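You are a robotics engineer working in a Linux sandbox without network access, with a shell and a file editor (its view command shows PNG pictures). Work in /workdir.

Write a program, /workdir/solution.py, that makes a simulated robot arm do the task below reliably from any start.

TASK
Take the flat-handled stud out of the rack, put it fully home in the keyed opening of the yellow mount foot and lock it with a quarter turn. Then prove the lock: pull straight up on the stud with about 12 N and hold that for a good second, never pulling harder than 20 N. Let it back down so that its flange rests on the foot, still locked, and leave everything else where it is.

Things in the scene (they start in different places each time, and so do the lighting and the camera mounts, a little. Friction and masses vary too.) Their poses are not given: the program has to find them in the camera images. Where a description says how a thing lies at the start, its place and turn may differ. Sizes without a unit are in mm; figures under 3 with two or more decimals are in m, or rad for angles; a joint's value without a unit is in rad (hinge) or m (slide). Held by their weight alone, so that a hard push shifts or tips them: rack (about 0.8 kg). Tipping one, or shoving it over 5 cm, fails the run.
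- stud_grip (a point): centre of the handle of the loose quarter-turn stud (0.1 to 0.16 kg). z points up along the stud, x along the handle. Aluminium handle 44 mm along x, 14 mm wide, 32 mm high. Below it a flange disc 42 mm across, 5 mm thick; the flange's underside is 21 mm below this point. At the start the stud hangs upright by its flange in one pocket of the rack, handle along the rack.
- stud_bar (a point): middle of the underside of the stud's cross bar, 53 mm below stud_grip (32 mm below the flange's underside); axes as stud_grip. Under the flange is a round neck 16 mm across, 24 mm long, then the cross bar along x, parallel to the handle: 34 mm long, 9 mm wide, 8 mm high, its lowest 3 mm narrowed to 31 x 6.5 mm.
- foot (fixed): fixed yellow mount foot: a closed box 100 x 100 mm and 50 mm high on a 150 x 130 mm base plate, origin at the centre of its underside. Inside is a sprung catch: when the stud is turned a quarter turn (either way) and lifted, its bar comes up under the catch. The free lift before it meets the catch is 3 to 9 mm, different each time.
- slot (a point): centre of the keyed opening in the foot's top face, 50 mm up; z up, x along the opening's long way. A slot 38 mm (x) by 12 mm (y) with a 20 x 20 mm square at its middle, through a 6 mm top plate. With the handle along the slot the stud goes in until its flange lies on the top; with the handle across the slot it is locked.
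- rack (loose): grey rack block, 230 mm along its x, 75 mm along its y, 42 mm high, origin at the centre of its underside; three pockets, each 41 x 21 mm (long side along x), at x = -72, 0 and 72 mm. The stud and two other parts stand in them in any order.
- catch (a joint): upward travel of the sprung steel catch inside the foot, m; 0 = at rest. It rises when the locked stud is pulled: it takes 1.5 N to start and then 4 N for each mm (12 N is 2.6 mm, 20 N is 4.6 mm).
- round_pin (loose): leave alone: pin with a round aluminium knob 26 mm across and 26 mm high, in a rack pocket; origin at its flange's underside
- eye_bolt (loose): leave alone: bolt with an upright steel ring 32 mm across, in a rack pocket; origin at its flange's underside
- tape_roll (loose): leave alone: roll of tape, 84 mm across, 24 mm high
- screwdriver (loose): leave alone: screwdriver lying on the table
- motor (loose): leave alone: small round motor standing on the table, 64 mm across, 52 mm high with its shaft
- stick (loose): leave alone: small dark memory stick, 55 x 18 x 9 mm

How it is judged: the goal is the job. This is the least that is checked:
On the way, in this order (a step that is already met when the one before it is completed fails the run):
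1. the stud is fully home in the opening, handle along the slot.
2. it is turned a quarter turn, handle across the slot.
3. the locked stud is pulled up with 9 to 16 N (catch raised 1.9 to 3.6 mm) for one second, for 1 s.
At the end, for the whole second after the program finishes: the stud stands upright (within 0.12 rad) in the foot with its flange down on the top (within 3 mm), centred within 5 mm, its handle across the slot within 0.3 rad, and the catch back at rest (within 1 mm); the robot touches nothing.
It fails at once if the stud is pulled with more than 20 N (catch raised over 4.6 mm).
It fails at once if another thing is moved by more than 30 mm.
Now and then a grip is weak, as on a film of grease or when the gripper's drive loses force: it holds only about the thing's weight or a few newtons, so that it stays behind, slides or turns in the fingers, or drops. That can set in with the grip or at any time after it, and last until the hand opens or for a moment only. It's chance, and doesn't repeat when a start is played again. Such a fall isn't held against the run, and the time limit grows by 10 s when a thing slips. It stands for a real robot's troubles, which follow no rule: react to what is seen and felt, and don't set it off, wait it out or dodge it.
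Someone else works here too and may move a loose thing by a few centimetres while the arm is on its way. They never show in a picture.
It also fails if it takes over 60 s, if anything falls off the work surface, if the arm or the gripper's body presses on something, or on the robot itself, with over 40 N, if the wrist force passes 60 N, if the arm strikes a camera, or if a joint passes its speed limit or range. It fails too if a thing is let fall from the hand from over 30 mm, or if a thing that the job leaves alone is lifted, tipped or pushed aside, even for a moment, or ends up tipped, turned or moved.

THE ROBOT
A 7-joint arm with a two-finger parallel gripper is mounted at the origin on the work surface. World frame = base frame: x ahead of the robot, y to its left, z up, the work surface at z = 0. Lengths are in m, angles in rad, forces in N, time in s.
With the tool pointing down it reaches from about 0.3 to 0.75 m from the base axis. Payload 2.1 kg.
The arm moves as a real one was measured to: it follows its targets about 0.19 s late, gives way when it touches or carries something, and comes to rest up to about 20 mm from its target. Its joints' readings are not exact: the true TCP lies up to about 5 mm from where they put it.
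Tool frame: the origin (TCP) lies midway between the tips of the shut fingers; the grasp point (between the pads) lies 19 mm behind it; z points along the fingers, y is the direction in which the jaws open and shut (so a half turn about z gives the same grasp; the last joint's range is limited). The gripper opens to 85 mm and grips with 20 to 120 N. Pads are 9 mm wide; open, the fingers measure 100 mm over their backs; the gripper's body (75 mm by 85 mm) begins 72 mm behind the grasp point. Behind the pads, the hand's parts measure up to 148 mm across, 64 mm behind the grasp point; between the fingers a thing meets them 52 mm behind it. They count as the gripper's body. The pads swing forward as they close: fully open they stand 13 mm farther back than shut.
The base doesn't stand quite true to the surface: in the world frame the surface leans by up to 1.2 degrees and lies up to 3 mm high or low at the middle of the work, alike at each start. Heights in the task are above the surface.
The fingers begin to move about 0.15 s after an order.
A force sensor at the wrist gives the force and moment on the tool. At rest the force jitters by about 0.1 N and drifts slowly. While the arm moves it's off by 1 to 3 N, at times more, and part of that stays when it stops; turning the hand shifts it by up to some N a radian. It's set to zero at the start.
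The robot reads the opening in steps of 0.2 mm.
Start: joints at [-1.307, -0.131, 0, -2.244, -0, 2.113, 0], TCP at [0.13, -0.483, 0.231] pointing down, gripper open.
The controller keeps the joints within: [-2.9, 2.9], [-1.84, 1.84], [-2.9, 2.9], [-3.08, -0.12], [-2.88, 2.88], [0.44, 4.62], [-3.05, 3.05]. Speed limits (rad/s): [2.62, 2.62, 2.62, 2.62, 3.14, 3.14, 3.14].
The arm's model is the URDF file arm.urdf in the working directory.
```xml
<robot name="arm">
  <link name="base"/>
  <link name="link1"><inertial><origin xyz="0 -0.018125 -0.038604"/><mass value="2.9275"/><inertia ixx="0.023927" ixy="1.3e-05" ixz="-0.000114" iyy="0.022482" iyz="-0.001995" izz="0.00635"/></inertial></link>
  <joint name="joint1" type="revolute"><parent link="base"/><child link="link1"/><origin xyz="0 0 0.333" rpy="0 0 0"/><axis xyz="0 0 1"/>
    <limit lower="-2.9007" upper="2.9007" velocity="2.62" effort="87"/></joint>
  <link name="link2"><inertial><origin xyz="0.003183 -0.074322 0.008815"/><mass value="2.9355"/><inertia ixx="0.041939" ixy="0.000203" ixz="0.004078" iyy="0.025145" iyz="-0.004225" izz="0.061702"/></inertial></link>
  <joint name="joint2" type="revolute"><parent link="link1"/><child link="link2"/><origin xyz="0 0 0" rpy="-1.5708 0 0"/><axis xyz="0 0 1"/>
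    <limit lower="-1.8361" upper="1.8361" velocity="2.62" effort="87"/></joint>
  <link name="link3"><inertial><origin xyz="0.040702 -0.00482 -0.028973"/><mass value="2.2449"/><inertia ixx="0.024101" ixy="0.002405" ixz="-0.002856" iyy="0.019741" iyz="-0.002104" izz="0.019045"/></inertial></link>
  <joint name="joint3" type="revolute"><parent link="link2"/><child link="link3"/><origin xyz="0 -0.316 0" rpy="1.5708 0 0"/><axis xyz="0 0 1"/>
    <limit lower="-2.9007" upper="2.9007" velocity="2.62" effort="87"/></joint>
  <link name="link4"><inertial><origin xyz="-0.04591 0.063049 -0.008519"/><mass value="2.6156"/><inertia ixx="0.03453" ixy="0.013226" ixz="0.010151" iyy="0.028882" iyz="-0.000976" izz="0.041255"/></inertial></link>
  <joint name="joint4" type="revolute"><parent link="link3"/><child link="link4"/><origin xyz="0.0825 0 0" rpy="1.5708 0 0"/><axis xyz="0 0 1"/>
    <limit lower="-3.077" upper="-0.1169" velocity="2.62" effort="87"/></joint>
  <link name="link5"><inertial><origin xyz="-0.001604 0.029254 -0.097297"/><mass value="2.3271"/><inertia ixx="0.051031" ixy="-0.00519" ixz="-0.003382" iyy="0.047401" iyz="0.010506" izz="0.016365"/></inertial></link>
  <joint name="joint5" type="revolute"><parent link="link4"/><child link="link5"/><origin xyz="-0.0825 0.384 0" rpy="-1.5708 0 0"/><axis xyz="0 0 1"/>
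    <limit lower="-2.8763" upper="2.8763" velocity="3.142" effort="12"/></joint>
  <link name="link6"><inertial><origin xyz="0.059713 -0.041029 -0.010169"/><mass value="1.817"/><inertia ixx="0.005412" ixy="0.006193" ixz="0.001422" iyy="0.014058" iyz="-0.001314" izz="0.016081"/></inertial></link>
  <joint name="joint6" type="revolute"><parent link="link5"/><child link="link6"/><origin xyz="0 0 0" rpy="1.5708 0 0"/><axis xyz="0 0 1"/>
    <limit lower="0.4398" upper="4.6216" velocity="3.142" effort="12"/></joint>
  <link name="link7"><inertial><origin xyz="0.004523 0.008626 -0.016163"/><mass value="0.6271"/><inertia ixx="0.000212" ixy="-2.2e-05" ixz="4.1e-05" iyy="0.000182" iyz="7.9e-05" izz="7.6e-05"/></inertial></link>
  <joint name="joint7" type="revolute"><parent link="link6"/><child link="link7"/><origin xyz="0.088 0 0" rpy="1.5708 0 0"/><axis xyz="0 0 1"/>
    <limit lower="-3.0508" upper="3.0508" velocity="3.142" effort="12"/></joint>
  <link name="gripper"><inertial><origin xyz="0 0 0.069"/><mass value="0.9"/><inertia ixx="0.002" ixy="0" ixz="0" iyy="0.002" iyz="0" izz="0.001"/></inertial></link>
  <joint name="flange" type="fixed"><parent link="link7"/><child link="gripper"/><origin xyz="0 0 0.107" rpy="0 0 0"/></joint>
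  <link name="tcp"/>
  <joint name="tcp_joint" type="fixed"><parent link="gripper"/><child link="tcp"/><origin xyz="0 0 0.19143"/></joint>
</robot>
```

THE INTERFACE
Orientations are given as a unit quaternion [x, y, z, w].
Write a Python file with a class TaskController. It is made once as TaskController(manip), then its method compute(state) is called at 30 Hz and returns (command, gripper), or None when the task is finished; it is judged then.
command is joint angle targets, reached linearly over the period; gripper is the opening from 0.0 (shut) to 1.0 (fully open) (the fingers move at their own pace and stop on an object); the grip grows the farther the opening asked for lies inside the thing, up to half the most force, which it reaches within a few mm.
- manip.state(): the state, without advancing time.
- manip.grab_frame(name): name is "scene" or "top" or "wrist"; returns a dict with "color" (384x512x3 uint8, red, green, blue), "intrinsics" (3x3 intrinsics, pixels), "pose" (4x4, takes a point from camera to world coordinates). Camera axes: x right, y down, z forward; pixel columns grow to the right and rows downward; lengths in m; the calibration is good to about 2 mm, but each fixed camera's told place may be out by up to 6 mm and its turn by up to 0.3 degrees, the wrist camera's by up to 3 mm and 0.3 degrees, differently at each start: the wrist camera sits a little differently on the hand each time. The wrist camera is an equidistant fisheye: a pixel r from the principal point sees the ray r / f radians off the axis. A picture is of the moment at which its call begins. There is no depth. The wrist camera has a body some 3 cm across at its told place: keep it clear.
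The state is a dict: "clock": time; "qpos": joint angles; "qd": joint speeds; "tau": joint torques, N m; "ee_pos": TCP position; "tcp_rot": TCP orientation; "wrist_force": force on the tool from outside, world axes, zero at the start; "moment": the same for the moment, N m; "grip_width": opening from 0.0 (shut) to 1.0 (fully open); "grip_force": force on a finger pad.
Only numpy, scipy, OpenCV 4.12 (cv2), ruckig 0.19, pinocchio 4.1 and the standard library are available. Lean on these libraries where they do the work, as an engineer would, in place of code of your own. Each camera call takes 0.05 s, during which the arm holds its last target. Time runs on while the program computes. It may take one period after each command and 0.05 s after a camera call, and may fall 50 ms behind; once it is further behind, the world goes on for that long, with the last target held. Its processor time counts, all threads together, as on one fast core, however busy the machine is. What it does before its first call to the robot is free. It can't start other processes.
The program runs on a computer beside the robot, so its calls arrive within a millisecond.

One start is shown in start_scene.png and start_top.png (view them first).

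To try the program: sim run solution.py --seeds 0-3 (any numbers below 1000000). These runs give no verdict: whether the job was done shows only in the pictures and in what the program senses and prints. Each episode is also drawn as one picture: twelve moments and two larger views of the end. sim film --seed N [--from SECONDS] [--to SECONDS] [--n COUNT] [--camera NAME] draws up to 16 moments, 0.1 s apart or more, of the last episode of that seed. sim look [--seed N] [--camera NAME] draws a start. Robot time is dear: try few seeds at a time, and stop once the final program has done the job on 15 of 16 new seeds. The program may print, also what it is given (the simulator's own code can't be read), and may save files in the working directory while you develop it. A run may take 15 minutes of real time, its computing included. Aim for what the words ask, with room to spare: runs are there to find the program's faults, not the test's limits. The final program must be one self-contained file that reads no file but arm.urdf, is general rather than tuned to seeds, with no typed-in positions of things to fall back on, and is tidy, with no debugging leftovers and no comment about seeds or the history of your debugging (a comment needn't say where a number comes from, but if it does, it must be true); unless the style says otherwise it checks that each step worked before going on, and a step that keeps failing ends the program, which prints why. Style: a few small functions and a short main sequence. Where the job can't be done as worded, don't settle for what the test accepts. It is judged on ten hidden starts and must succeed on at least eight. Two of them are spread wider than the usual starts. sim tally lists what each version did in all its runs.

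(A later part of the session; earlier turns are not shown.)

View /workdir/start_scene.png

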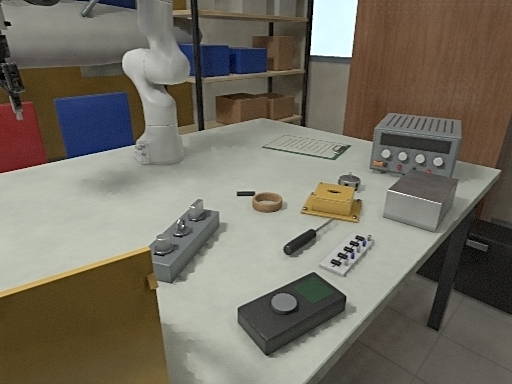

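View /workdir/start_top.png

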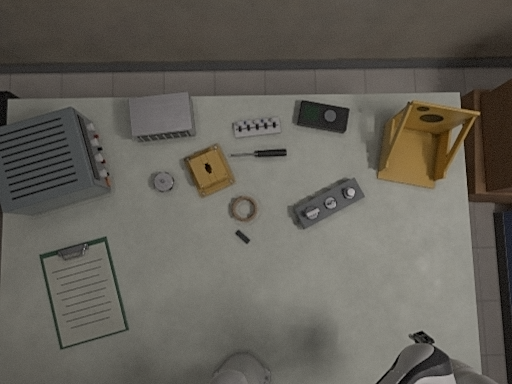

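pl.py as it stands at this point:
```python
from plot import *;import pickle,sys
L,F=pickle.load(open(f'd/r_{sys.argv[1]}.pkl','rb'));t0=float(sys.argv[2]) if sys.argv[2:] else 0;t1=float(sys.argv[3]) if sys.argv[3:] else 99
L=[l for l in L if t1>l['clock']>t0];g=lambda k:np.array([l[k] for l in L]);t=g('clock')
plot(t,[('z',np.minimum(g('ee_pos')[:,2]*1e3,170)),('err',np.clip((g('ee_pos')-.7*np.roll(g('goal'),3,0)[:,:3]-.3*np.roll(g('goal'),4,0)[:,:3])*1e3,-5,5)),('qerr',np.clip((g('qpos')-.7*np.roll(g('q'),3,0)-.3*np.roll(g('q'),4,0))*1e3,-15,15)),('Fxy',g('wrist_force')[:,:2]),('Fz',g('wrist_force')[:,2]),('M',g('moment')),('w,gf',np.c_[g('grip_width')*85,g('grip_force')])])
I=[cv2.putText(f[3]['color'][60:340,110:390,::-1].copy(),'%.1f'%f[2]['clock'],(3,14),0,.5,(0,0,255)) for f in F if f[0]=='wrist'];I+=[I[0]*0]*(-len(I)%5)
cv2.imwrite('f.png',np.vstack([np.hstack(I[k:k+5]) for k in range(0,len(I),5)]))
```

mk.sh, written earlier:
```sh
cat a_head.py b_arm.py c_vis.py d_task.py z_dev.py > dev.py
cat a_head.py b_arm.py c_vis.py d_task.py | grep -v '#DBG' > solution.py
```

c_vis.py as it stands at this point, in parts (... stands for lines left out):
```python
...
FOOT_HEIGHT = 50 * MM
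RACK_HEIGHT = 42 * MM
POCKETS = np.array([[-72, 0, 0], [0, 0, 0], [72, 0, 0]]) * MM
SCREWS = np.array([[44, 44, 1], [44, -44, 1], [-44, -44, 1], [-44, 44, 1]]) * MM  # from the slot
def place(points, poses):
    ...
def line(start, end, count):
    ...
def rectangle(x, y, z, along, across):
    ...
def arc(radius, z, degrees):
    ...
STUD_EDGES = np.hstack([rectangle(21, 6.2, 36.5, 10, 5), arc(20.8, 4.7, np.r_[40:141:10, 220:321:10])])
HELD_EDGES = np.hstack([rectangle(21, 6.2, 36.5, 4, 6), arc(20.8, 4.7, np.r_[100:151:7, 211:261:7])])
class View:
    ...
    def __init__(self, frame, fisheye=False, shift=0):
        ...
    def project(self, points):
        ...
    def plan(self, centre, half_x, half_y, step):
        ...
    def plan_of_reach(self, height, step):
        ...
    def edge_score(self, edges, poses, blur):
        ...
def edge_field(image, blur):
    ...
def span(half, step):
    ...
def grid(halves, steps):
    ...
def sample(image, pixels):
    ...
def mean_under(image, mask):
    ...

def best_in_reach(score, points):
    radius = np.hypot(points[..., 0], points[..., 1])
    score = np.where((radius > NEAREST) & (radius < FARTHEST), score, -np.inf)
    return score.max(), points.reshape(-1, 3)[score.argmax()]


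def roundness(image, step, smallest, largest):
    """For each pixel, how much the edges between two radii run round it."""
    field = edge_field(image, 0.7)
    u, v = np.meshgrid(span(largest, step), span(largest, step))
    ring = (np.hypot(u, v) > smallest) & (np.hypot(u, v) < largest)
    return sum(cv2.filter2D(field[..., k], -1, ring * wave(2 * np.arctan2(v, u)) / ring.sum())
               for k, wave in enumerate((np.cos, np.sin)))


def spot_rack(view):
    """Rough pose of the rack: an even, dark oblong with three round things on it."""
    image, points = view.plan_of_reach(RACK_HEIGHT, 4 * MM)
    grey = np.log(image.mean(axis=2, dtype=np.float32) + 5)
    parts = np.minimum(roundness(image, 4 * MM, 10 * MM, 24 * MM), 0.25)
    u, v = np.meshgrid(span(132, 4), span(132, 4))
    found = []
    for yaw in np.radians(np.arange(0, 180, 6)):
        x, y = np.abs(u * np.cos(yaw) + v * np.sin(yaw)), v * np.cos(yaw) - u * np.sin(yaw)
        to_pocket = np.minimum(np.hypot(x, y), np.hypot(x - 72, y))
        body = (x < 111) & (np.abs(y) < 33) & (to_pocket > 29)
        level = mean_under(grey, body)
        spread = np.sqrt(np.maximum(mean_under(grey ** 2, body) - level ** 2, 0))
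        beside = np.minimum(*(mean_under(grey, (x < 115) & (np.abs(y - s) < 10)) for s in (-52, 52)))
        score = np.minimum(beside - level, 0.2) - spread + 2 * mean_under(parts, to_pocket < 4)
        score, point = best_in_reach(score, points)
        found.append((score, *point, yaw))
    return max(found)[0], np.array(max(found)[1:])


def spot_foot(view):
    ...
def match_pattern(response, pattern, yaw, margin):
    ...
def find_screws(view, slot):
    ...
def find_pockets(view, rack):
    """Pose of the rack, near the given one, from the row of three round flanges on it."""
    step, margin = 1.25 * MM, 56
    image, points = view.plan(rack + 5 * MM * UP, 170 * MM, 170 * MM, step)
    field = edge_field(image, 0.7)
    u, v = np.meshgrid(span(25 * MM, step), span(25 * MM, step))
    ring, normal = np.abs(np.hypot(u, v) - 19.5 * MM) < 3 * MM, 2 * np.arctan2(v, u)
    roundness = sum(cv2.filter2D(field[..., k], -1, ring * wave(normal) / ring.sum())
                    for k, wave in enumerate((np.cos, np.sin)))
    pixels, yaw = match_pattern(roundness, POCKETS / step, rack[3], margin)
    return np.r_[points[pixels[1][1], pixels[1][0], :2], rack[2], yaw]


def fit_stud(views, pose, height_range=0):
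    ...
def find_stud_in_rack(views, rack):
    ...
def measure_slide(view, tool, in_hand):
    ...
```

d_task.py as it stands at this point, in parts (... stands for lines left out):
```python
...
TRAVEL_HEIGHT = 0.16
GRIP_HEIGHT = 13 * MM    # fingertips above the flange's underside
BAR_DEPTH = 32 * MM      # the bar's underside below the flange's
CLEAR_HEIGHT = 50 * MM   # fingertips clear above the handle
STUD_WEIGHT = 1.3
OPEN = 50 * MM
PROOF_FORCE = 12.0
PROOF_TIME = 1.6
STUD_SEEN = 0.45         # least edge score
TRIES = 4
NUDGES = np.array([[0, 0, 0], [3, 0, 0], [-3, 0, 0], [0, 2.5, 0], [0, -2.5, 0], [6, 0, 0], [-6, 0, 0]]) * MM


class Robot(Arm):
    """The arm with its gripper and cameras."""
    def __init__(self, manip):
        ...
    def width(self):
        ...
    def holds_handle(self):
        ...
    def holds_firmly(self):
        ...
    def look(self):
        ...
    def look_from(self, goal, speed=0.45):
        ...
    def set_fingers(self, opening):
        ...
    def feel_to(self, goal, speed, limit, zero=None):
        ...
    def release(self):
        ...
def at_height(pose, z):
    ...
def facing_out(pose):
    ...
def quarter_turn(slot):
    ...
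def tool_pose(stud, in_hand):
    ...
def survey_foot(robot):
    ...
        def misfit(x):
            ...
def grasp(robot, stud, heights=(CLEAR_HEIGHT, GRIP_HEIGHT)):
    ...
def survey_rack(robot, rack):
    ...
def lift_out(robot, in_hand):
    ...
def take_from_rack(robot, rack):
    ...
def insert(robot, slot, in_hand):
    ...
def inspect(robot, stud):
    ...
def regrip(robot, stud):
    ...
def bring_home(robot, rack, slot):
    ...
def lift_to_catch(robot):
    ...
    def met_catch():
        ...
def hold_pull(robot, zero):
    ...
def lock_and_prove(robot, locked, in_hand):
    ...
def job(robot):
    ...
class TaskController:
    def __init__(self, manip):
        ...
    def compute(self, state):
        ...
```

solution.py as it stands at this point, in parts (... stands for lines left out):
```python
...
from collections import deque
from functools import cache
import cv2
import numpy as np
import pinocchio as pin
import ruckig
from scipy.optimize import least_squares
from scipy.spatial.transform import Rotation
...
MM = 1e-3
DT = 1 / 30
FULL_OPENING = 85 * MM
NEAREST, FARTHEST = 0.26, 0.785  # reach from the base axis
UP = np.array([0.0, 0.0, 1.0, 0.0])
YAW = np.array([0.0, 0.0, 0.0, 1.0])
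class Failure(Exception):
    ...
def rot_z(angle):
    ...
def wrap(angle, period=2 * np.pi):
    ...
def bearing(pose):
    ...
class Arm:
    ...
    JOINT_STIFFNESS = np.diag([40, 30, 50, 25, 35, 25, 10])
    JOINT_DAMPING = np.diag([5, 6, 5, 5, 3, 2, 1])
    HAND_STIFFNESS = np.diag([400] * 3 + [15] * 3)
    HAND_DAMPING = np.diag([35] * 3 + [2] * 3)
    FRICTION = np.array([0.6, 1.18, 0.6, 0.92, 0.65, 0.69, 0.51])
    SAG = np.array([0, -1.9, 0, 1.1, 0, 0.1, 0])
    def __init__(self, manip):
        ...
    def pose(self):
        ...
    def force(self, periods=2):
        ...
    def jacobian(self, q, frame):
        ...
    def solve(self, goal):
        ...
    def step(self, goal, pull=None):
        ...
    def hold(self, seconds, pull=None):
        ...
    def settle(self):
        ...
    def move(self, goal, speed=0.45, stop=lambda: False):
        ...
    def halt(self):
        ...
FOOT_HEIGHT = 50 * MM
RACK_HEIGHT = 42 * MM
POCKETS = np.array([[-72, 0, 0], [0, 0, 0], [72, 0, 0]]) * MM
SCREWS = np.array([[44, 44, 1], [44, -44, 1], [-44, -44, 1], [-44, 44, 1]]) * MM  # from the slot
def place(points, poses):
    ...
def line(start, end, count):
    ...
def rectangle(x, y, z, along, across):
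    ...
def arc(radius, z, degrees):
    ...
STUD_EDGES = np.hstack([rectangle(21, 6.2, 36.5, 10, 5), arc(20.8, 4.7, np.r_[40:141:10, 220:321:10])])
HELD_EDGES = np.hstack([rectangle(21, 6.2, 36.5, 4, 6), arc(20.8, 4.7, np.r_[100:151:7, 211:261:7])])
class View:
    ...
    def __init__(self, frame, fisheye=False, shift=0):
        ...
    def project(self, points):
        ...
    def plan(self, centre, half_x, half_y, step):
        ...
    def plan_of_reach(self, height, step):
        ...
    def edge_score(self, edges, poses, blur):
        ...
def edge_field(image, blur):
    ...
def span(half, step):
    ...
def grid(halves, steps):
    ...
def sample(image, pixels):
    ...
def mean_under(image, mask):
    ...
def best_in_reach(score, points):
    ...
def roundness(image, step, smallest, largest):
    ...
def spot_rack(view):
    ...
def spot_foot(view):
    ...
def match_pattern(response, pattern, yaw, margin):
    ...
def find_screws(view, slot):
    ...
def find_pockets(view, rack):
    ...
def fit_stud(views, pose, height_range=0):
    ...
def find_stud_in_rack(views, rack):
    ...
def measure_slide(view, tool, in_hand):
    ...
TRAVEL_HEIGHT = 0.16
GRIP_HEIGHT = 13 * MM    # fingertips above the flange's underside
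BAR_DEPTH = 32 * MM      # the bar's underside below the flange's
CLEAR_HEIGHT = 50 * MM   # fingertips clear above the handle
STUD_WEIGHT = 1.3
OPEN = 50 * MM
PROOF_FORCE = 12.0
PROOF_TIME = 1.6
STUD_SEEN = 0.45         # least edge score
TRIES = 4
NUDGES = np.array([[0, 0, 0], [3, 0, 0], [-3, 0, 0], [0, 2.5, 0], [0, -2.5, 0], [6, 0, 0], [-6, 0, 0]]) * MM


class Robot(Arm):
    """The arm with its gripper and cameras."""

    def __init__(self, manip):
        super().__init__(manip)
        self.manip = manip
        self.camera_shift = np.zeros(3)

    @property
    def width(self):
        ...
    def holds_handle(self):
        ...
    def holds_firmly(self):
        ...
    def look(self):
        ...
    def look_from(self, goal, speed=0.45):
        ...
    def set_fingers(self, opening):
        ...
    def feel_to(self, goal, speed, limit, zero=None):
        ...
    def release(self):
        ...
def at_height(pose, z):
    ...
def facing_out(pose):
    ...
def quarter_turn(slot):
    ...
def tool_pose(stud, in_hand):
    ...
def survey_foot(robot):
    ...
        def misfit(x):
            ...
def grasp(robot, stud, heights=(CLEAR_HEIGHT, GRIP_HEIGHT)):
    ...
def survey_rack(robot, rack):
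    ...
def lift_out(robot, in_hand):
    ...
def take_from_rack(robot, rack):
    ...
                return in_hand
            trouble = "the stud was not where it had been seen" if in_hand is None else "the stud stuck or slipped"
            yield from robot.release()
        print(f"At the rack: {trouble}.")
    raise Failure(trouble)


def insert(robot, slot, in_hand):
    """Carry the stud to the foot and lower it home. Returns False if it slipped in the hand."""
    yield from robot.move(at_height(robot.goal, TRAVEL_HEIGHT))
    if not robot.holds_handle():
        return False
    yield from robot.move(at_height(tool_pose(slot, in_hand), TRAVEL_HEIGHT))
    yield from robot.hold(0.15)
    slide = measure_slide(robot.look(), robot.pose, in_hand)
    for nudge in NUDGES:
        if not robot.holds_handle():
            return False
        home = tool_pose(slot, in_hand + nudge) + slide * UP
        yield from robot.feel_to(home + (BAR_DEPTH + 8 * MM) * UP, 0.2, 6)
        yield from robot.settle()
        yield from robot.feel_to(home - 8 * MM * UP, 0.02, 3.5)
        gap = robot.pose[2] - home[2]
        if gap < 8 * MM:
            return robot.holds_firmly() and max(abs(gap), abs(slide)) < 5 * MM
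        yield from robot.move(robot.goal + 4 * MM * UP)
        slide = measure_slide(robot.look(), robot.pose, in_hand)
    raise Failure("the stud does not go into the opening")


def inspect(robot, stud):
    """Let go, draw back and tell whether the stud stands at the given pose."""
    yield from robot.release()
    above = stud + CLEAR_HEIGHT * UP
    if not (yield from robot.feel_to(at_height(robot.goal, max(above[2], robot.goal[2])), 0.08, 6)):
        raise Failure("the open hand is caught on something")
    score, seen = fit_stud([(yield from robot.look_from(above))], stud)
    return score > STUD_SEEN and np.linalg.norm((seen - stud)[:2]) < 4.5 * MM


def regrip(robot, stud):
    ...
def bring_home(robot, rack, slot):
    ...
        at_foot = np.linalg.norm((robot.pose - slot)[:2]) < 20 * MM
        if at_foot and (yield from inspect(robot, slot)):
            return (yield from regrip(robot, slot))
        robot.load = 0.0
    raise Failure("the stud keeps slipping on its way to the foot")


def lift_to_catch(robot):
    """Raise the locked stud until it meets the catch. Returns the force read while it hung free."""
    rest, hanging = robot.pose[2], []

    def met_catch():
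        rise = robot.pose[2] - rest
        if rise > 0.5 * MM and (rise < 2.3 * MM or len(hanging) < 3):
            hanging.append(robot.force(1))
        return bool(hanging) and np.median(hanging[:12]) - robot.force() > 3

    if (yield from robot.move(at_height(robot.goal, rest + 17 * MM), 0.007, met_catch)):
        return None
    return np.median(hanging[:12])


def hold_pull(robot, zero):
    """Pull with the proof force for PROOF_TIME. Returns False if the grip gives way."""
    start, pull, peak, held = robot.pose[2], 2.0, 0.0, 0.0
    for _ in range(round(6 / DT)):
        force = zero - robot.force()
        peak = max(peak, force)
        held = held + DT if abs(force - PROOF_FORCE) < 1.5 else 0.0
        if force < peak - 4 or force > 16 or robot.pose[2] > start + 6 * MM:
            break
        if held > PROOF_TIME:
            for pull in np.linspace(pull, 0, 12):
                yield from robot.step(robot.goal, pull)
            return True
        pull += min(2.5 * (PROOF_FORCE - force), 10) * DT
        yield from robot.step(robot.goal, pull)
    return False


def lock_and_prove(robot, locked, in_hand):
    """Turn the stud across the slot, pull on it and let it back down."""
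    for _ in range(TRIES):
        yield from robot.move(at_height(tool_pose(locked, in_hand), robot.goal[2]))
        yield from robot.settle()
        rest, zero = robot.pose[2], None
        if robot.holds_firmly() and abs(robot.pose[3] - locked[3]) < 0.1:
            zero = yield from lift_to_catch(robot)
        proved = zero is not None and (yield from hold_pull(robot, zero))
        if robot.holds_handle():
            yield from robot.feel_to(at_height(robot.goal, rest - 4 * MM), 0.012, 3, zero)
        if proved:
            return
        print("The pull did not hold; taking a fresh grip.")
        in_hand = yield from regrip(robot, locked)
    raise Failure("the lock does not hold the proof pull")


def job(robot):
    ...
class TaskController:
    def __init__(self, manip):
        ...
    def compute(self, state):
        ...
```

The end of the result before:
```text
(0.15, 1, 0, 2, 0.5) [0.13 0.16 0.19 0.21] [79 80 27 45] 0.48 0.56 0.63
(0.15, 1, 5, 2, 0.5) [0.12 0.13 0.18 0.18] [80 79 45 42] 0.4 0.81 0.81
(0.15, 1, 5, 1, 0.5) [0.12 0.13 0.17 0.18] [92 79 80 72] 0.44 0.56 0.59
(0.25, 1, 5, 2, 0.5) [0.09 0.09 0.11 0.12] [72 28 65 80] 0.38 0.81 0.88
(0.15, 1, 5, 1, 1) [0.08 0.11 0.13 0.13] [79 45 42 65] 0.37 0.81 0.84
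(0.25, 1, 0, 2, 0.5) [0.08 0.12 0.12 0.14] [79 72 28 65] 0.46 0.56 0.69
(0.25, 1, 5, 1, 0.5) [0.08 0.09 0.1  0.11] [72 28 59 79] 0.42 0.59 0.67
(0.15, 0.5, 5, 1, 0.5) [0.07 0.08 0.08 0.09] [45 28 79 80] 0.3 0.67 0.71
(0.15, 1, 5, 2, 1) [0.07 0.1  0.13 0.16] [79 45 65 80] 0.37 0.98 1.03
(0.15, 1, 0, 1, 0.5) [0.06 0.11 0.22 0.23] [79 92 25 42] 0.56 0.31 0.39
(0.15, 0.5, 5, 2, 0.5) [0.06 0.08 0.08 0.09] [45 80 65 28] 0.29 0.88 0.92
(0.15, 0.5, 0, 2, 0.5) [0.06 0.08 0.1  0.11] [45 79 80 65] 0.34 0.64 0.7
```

```bash
cd /workdir; python3 - <<'E'
def cut(s,a,b,new):
    i=s.index(a);j=s.index(b,i);return s[:i]+new+s[j:]
s=open('c_vis.py').read()
s=s.replace("def roundness(image,","def roundness(field,").replace('''run round it."""
    field = edge_field(image, 0.7)
''','''run round it."""
''')
s=s.replace("    parts = np.minimum(roundness(image, 4 * MM, 10 * MM, 24 * MM), 0.25)\n","    field = edge_field(image, 0.7)\n    parts = cv2.dilate(np.minimum(roundness(field, 4 * MM, 10 * MM, 24 * MM), 0.25), None)\n")
s=cut(s,"        score = np.minimum(beside","        score, point = best",'''        across = field @ np.float32([np.cos(2 * yaw), np.sin(2 * yaw)])
        outline = (mean_under(across, (np.abs(x - 115) < 5) & (np.abs(y) < 32))
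                   - mean_under(across, (x < 110) & (np.abs(np.abs(y) - 37.5) < 4)))
        least_round = cv2.erode(parts, np.uint8(to_pocket < 3))
        score = np.minimum(beside - level, 0.15) - spread + outline / 4 + 2 * least_round
''')
s=cut(s,"    field = edge_field(image, 0.7)\n    u, v = np.meshgrid(span(25","    return np.r_[points[pixels",'''    flanges = roundness(edge_field(image, 0.7), step, 16.5 * MM, 22.5 * MM)
    (_, (i, j), _), yaw = match_pattern(flanges, POCKETS / step, rack[3], margin)
''').replace("points[pixels[1][1], pixels[1][0], :2]","points[j, i, :2]").replace("1.25 * MM, 56","1.25 * MM, 68").replace("170 * MM, 170 * MM","180 * MM, 180 * MM")
open('c_vis.py','w').write(s)
s=open('d_task.py').read();s=s.replace("STUD_SEEN = 0.45","STUD_SEEN = 0.48");open('d_task.py','w').write(s)
E
sh mk.sh
cat > z_fault.py <<'E'

_TD=TaskController
def _names(g):
    n=[]
    while g is not None: n.append(g.gi_code.co_name);g=g.gi_yieldfrom
    return n
class TaskController(_TD):
    t={};done=set()
    def compute(s,st):
        c=super().compute(st)
        if c is None: return c
        for k,(name,after,dur,w) in enumerate(FAULTS):
            if name in _names(s.steps): s.t.setdefault(k,st['clock']+after)
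            if k in s.t and k not in s.done and st['clock']>s.t[k]:
                if c[1]>0 or st['clock']>s.t[k]+dur: s.done.add(k);print('FAULT',name,round(s.t[k],1))
                else: c=(c[0],w/85)
        return c
_sf,_sr=survey_foot,survey_rack
def survey_foot(r): return (yield from _sf(r))+np.array(SLOT)*MM
def survey_rack(r,k):
    s,k=yield from _sr(r,k)
    if STUD and s is not None: s=s+np.array(STUD.pop())*MM
    return s,k
E
(cat dev.py; echo "FAULTS=[('lift_out',.3,9,15),('hold_pull',1.8,.15,14.5)];SLOT=[0,0,0,0];STUD=[]"; cat z_fault.py) > fa.py
(cat dev.py; echo "FAULTS=[('insert',4.3,9,15),('hold_pull',1.8,9,13.8)];SLOT=[0,0,0,0];STUD=[[15,25,0,0]]"; cat z_fault.py) > fb.py
(cat dev.py; echo "FAULTS=[];SLOT=[0,4.5,0,0];STUD=[]"; cat z_fault.py) > fc.py
sim run fa.py --seeds 74; sim run fb.py --seeds 80; sim run fc.py --seeds 64
```

```text
seed 74: ran (56.22 s, 1.15 s of it while the program computed)
  peaks (forces smoothed over 0.04 s; joint_speed as a share of its limit): {'wrist_N': 13.7, 'joint_speed': 0.49}
  printed:
    screws 0.17616475
    screws 0.14807051
    foot [ 453.4 -316.7   48.9  168.     2.1   -0.4] 0.49279072506698185
    rack [ 543.5  250.5   42.  1660.5] [0.69, 0.28, 0.38] [ 548.7  181.4   34.  1624.5]
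    stud 0.74 [ 547.9  182.2   34.  1661.5] [  0.5  -0.9  50.5 -35.2]
    stud 0.7 [ 547.5  182.8   34.  1661.5] [ 1.1 -1.4 12.6 -1.1]
    grip [11.6 61.3 13.9] [  1.5   0.  -12.6]
    lift True 23.5 0
    FAULT lift_out 14.2
    At the rack: the stud stuck or slipped.
    rack [ 544.8  250.5   42.  1675.5] [0.69, 0.29, 0.39] [ 550.1  181.4   34.1 1652.5]
    stud 0.72 [ 549.2  182.6   34.1 1665.4] [  0.6  -1.2  50.  -10.7]
    stud 0.7 [ 549.1  182.9   34.1 1651. ] [ 1.  -1.3 12.7 12.2]
    grip [11.6 61.2 23.4] [  1.4   0.  -12.7]
    lift True 2.0 61
    insert 0.5 [ 1.2 -0.7 -0.7  0.9] 30.9667
    catch [-1.  -1.3 -1.  -1.1 -0.9 -1.1 -1.1 -1.1 -1. ] 7.8
    FAULT hold_pull 36.5
    pull FAIL [13.  12.2  7.   3.  36.8]
    down 18.0
    The pull did not hold; taking a fresh grip.
    stud 0.69 [  452.8  -314.5    48.9 -1421.2] [ 1.1 -1.7 12.6 18.8]
    grip [11.6 61.  39.1] [ -1.8  -0.  -12.6]
    down -2.1
    The pull did not hold; taking a fresh grip.
    stud 0.67 [  455.1  -316.3    48.9 -1411.4] [-2.6 -1.2 11.5  8.4]
    grip [11.6 61.3 46.4] [ -0.8   0.  -11.5]
    catch [-1.6 -1.1 -1.1 -1.  -1.2 -1.5 -1.3 -1.4] 9.3
    pull [13.7 12.2 12.   2.5 51.6]
    down -0.1
    inspect 0.68 [-0.9 -1.1  0.   0. ]
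    The stud is locked and proved.
    d/r_81cb.pkl
seed 74 drawn, picture: /workdir/pics/film_14_74.png
1 run
seed 80: ran (44.4 s, 1.02 s of it while the program computed)
  peaks (forces smoothed over 0.04 s; joint_speed as a share of its limit): {'wrist_N': 13.84, 'joint_speed': 0.49}
  printed:
    screws 0.09896153
    screws 0.14932972
    foot [ 608.7 -364.8   53.3   93.4    1.3    2.5] 0.6743981183034862
    rack [ 630.3  223.    42.  1750.5] [0.38, 0.27, 0.62] [ 615.   295.4   34.9 1777.9]
    stud 0.15 [ 636.9  322.9   34.9 1781.9] [-6.3 -2.5 49.6 -3.8]
    At the rack: the stud was not where it had been seen.
    rack [ 631.5  225.5   42.  1735.5] [0.41, 0.3, 0.6] [ 615.   294.9   35.6 1744.2]
    stud 0.73 [ 613.5  297.    35.6 1752.8] [  1.4  -2.3  50.9 -11. ]
    stud 0.73 [ 613.2  297.    35.6 1733.6] [ 1.2 -0.8 12.8 17.1]
    grip [11.4 61.  19.1] [  1.    0.  -12.8]
    lift True 0.0 61
    insert 0.0 [ 1.6 -0.4 23.2  1.9] 25.4
    insert 17.0 [ 1.2 -0.4 -5.1 -0.5] 29.2833
    The stud slipped; looking for it.
    FAULT insert 24.3
    inspect 0.78 [ -2.7  -1.5   0.  -91.4]
    stud 0.82 [ 605.9 -365.7   53.3  -28.2] [  2.    0.3  11.7 121.2]
    grip [11.6 59.6 33.8] [ -2.   -0.  -11.7]
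    catch [-1.6 -1.1 -1.5 -1.3 -1.4 -1.3 -1.4 -1.5 -1.7 -1.7 -1.6 -1.6 -1.4 -1.7 -1.6 -1.6 -1.4] 4.1
    pull [13.6 12.4 12.1  3.1 40. ]
    down -1.0
    FAULT hold_pull 39.0
    inspect 0.68 [  0.9   0.4   0.  -91.4]
    The stud is locked and proved.
    d/r_1c85.pkl
seed 80 drawn, picture: /workdir/pics/film_15_80.png
1 run
seed 64: ran (32.44 s, 0.99 s of it while the program computed)
  peaks (forces smoothed over 0.04 s; joint_speed as a share of its limit): {'wrist_N': 3.54, 'joint_speed': 0.65}
  printed:
    screws 0.1252814
    screws 0.1436007
    foot [ 613.  -378.5   50.9 -181.8    0.9    1.2] 0.655290245587679
    rack [  583.5    96.2    42.  -1361.4] [0.66, 0.36, 0.29] [  570.7   169.5    34.  -1394. ]
    stud 0.65 [  570.2   171.4    34.  -1385.4] [  2.4  -1.3  50.4 -10.1]
    stud 0.63 [  570.1   170.5    34.  -1385.4] [ 1.1  0.3 12.9 -1.8]
    grip [11.6 61.6 13.1] [  0.1  -0.  -12.9]
    lift True 2.5 61
    insert 2.5 [ 0.6  0.5 27.7  1.1] 18.925
    insert 2.5 [ 0.5  0.1 27.6 -0.7] 20.875
    insert 1.5 [ 0.  -1.8 25.6 -0.3] 22.925
    insert 2.5 [ 0.5  0.5 24.6 -0.2] 25.0417
    insert 2.0 [-0.4 -1.2 28.2 -0.5] 26.9917
    insert 2.0 [ 0.8  0.6 28.2  0.1] 28.9083
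    insert 1.0 [-0.4 -1.2 29.  -0.4] 30.725
    Stopped: the stud does not go into the opening.
    d/r_778a.pkl
seed 64 drawn, picture: /workdir/pics/film_16_64.png
1 run
```

```bash
cd /workdir; python3 pl.py 1c85 22 44; cp m.png m2.png; cp f.png f2.png; python3 pl.py 778a 16; cp m.png m3.png; python3 pl.py 81cb 35 47
```

View /workdir/m.png

View /workdir/m2.png

View /workdir/m3.png

View /workdir/f2.png

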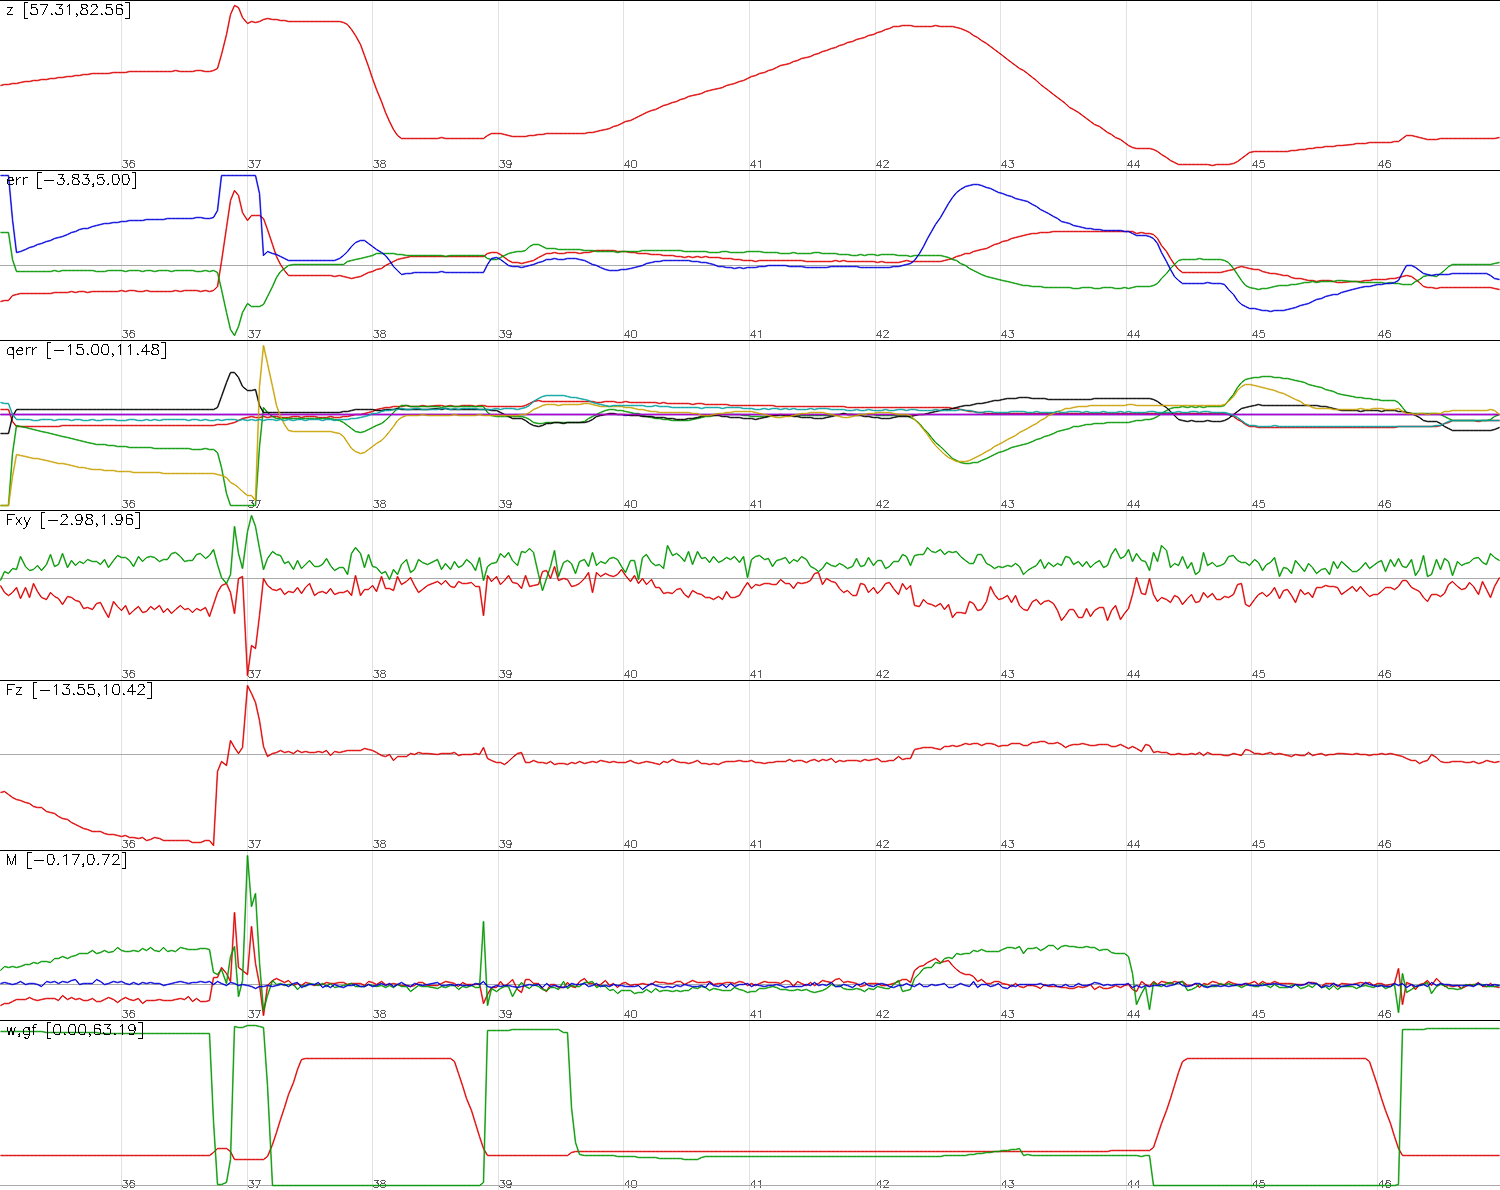

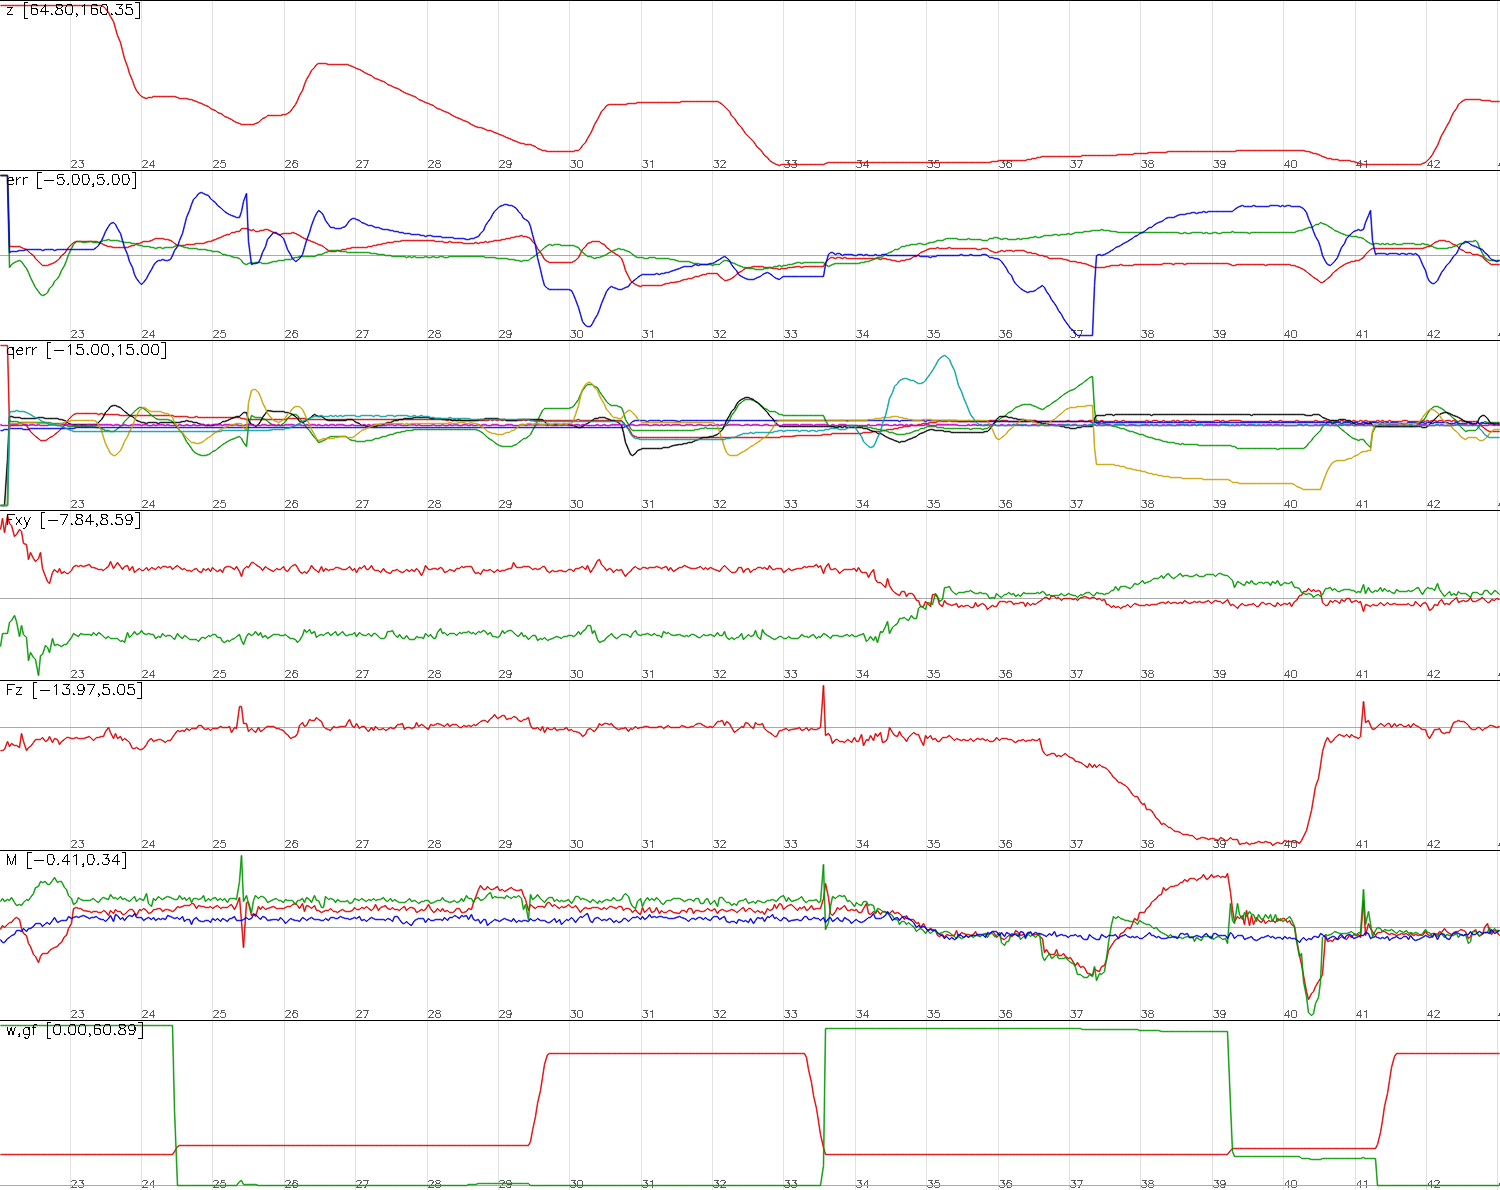

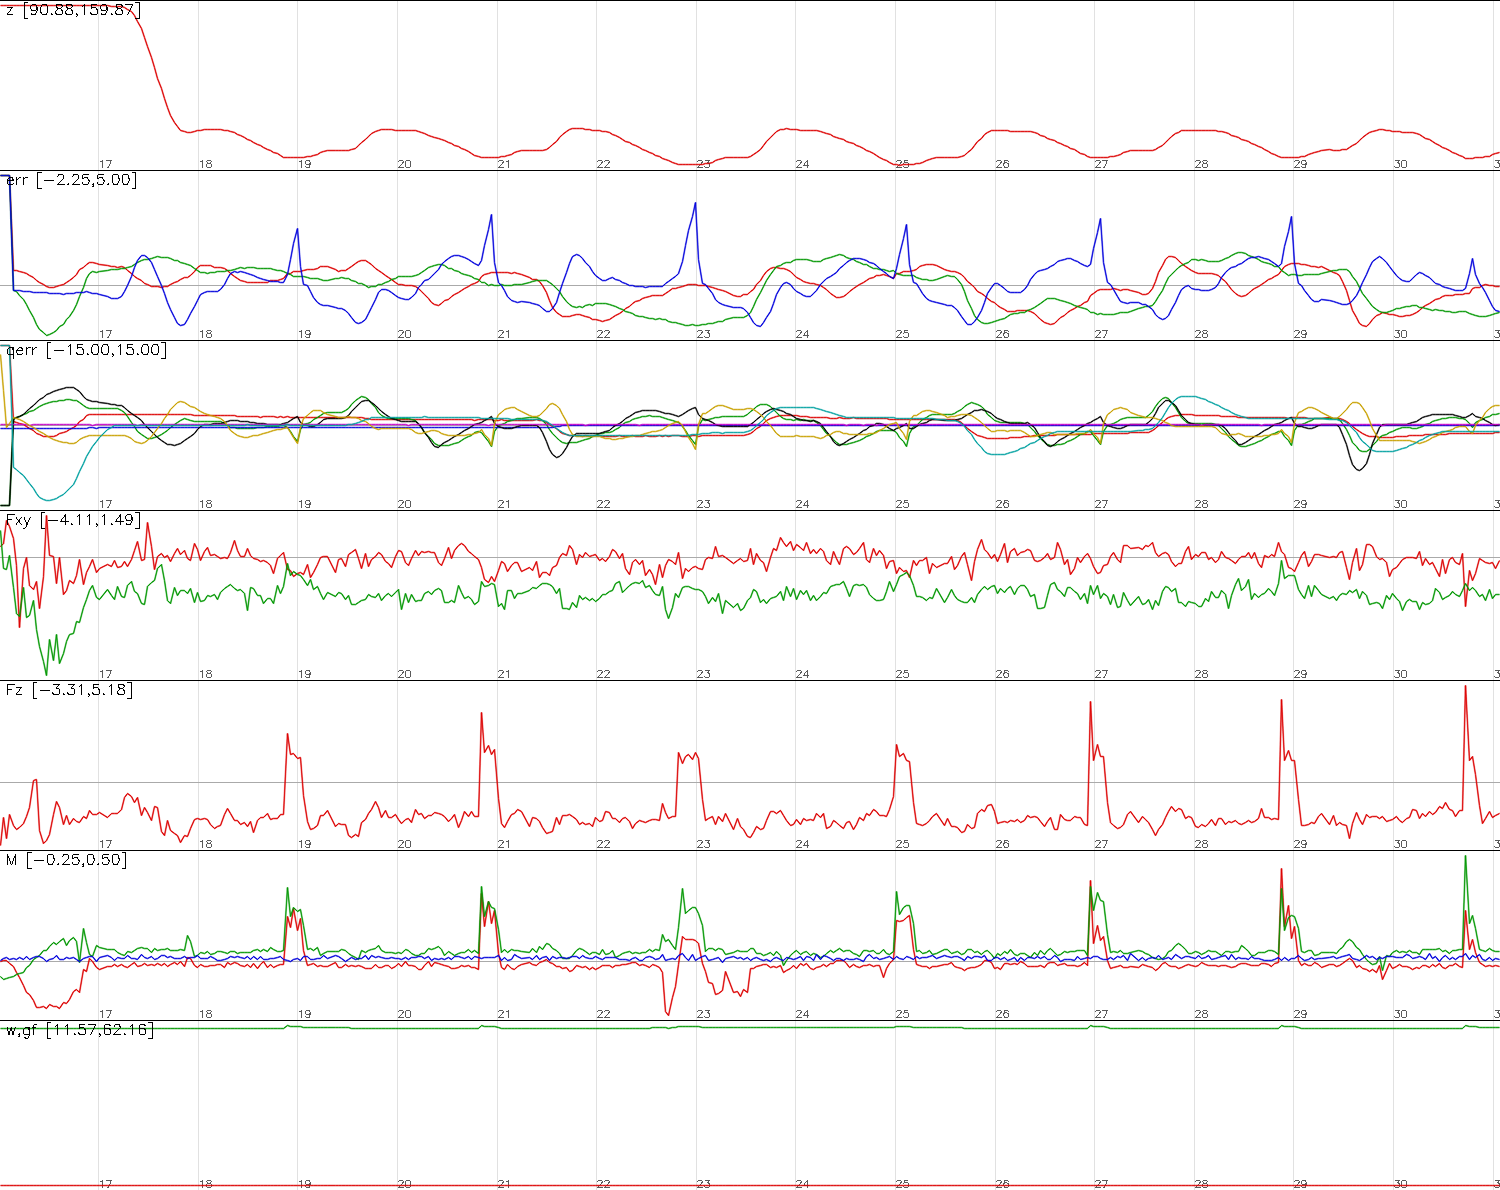

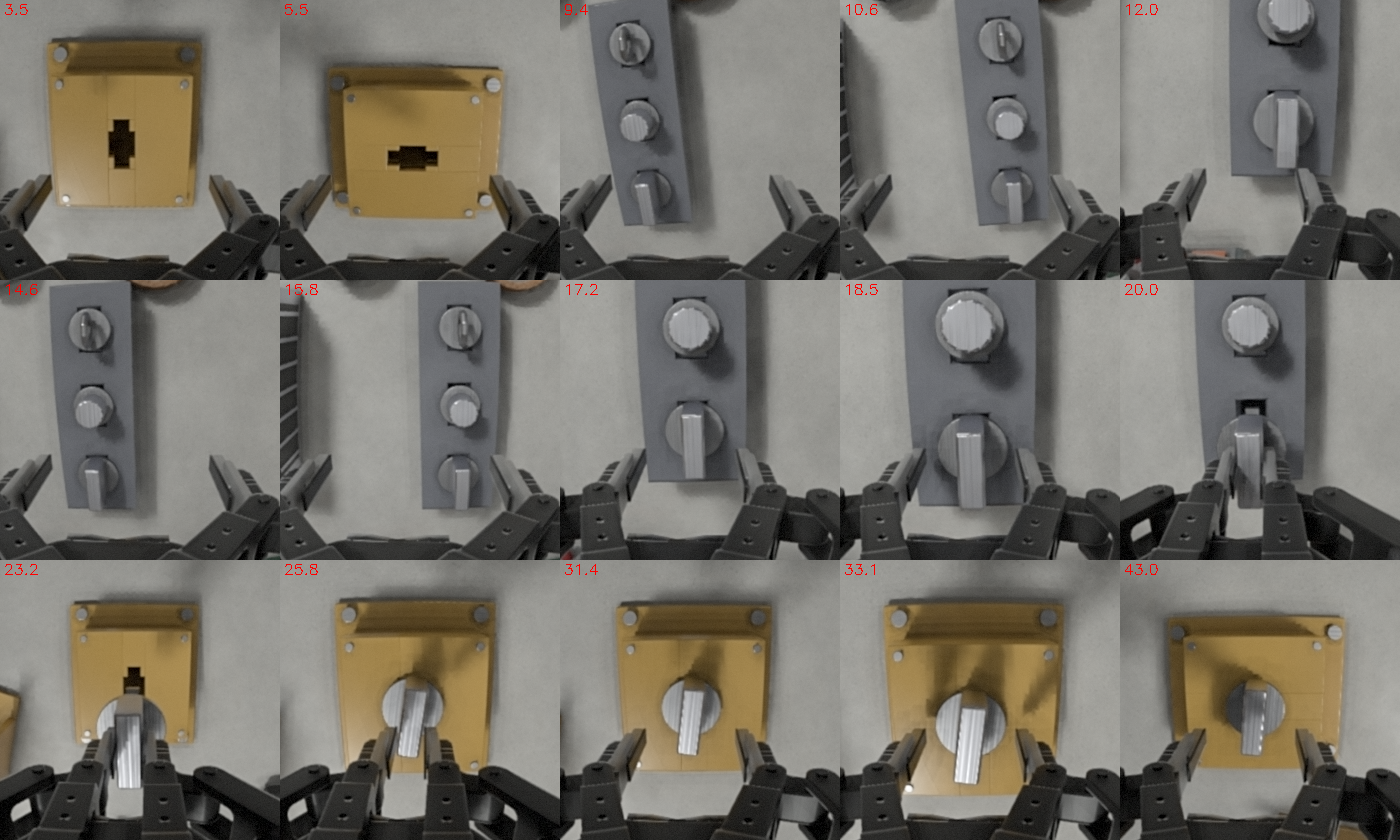

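```bash
cd /workdir; cat > t13.py <<'E'
exec(open('solution.py').read())
import pickle,glob
np.set_printoptions(precision=2,suppress=True,linewidth=170)
M=pin.buildModelFromUrdf('arm.urdf');D=M.createData()
for fn in glob.glob('d/r_*.pkl'):
  L=pickle.load(open(fn,'rb'))[0];L=[l for l in L if l['clock']<12.5];g=lambda k:np.array([l[k] for l in L]);t=g('clock');q=g('qpos');v=g('qd');a=np.gradient(v,t,axis=0)
  r=g('tau')-[.424,0,.373,0,0,0,0]-np.array([pin.rnea(M,D,*z).copy() for z in zip(q,v,a)]);o=[]
  for j in(0,1,3,5,6):
    p,n=np.median(r[v[:,j]>.02,j]),np.median(r[v[:,j]<-.02,j]);o.append([(p-n)/2,(p+n)/2])
  print(fn,*np.array(o).T)
E
python3 t13.py
python3 - <<'E'
def cut(s,a,b,new):
    i=s.index(a);j=s.index(b,i);return s[:i]+new+s[j:]
s=open('d_task.py').read()
s=cut(s,"NUDGES =","\n\nclass Robot","")
s=cut(s,"def insert","def inspect",'''def carry(robot, slot, in_hand):
    """Bring the stud over the slot. Returns how far it slid in the fingers, or None if it fell."""
    for goal in (robot.goal, tool_pose(slot, in_hand)):
        yield from robot.move(at_height(goal, TRAVEL_HEIGHT))
        if not robot.holds_handle():
            return None
    yield from robot.hold(0.15)
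    return measure_slide(robot.look(), robot.pose, in_hand)


def search_opening(robot):
    """Slide the bar, pressed lightly on the foot, in a growing spiral until it sinks in."""
    centre = robot.goal
    for t in np.arange(0, 8, DT):
        if robot.pose[2] < centre[2] - 4.5 * MM:
            print('search',round(t,1),(robot.pose-centre)*1e3) #DBG
            yield from robot.move(np.r_[robot.pose[:2], robot.goal[2:]])
            return
        goal = centre + np.r_[rot_z(4.5 * t) @ [1.4 * MM * t, 0, 0], 0]
        depth = np.clip(robot.goal[2] - robot.pose[2] + 2 * MM, 0, 0.015 * DT)
        yield from robot.step(at_height(goal, robot.goal[2] - depth))
    raise Failure("the stud's bar does not find the opening")


def insert(robot, slot, in_hand):
    """Carry the stud to the foot and lower it home. Returns False if it slipped in the hand."""
    slide = yield from carry(robot, slot, in_hand)
    if slide is None:
        return False
    home = tool_pose(slot, in_hand) + slide * UP
    yield from robot.feel_to(home + (BAR_DEPTH + 8 * MM) * UP, 0.2, 6)
    yield from robot.settle()
    zero = robot.force(5)
    for _ in range(TRIES):
        if not robot.holds_handle():
            return False
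        yield from robot.feel_to(at_height(robot.goal, home[2] - 10 * MM), 0.02, 4, zero)
        gap = robot.pose[2] - home[2]
        print('insert',round(slide*1e3,1),(robot.pose-home)*1e3,robot.state['clock']) #DBG
        if gap < 8 * MM:
            return robot.holds_firmly() and max(abs(gap + slide), abs(slide)) < 4 * MM
        yield from search_opening(robot)
    raise Failure("the stud does not go home in the opening")


''')
s=s.replace("""        yield from robot.move(at_height(tool_pose(locked, in_hand), robot.goal[2]))
""","""        axis = robot.goal[:3] + rot_z(robot.goal[3]) @ in_hand
        yield from robot.move(tool_pose(np.r_[axis, locked[3]], in_hand))
""")
s=cut(s,"def lift_to_catch","def hold_pull",'''def lift_to_catch(robot):
    """Raise the locked stud to the catch. Returns the force read while it hung free, or None."""
    rest, hanging = robot.pose[2], []
    while robot.goal[2] < rest + 19 * MM and robot.holds_firmly():
        yield from robot.step(robot.goal + 0.007 * DT * UP)
        rise = robot.pose[2] - rest
        if rise > 0.5 * MM and (rise < 2.3 * MM or len(hanging) < 3):
            hanging.append(robot.force(1))
        if hanging and np.median(hanging) - robot.force() > 3:
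            print('catch',len(hanging),np.median(hanging).round(1),round(rise*1e3,1)) #DBG
            robot.halt()
            return np.median(hanging)
    return None


''')
s=s.replace("""    return score > STUD_SEEN and np.linalg.norm((seen - stud)[:2]) < 4.5 * MM""","""    off = seen - stud
    return score > STUD_SEEN and np.linalg.norm(off[:2]) < 5 * MM and abs(off[3]) < 0.2""")
open('d_task.py','w').write(s)
E
```

```text
d/r_d99f.pkl [0.57 1.15 0.86 0.67 0.53] [-0.26 -1.87  1.19  0.05  0.02]
d/r_1d8b.pkl [0.62 1.09 0.9  0.71 0.52] [-0.33 -1.72  1.1  -0.    0.02]
d/r_f0d3.pkl [0.65 1.02 0.91 0.72 0.53] [-0.37 -1.61  1.03  0.01  0.  ]
d/r_1cd2.pkl [0.78 1.15 0.83 0.68 0.47] [-0.31 -1.81  1.15  0.04 -0.01]
d/r_81cb.pkl [0.74 1.14 0.82 0.71 0.47] [-0.35 -1.91  1.2   0.06 -0.01]
d/r_1c85.pkl [0.76 1.24 0.89 0.71 0.48] [-0.28 -2.28  1.12  0.04  0.01]
d/r_82bc.pkl [0.67 1.19 0.91 0.71 0.52] [-0.4  -1.85  1.08  0.01  0.01]
d/r_778a.pkl [ nan 1.37 0.85 0.77 0.52] [  nan -2.13  1.15  0.02  0.01]
d/r_0dbc.pkl [0.77 1.16 0.92 0.71 0.49] [-0.32 -2.    1.08  0.04  0.  ]
d/r_2a24.pkl [0.8  1.25 0.89 0.73 0.5 ] [-0.32 -2.05  1.1   0.05  0.01]
d/r_1719.pkl [0.76 1.13 0.85 0.79 0.47] [-0.28 -1.92  1.16  0.02 -0.01]
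numpy/_core/fromnumeric.py:3860: RuntimeWarning: Mean of empty slice.
  return _methods._mean(a, axis=axis, dtype=dtype,
numpy/_core/_methods.py:144: RuntimeWarning: invalid value encountered in scalar divide
  ret = ret.dtype.type(ret / rcount)
```

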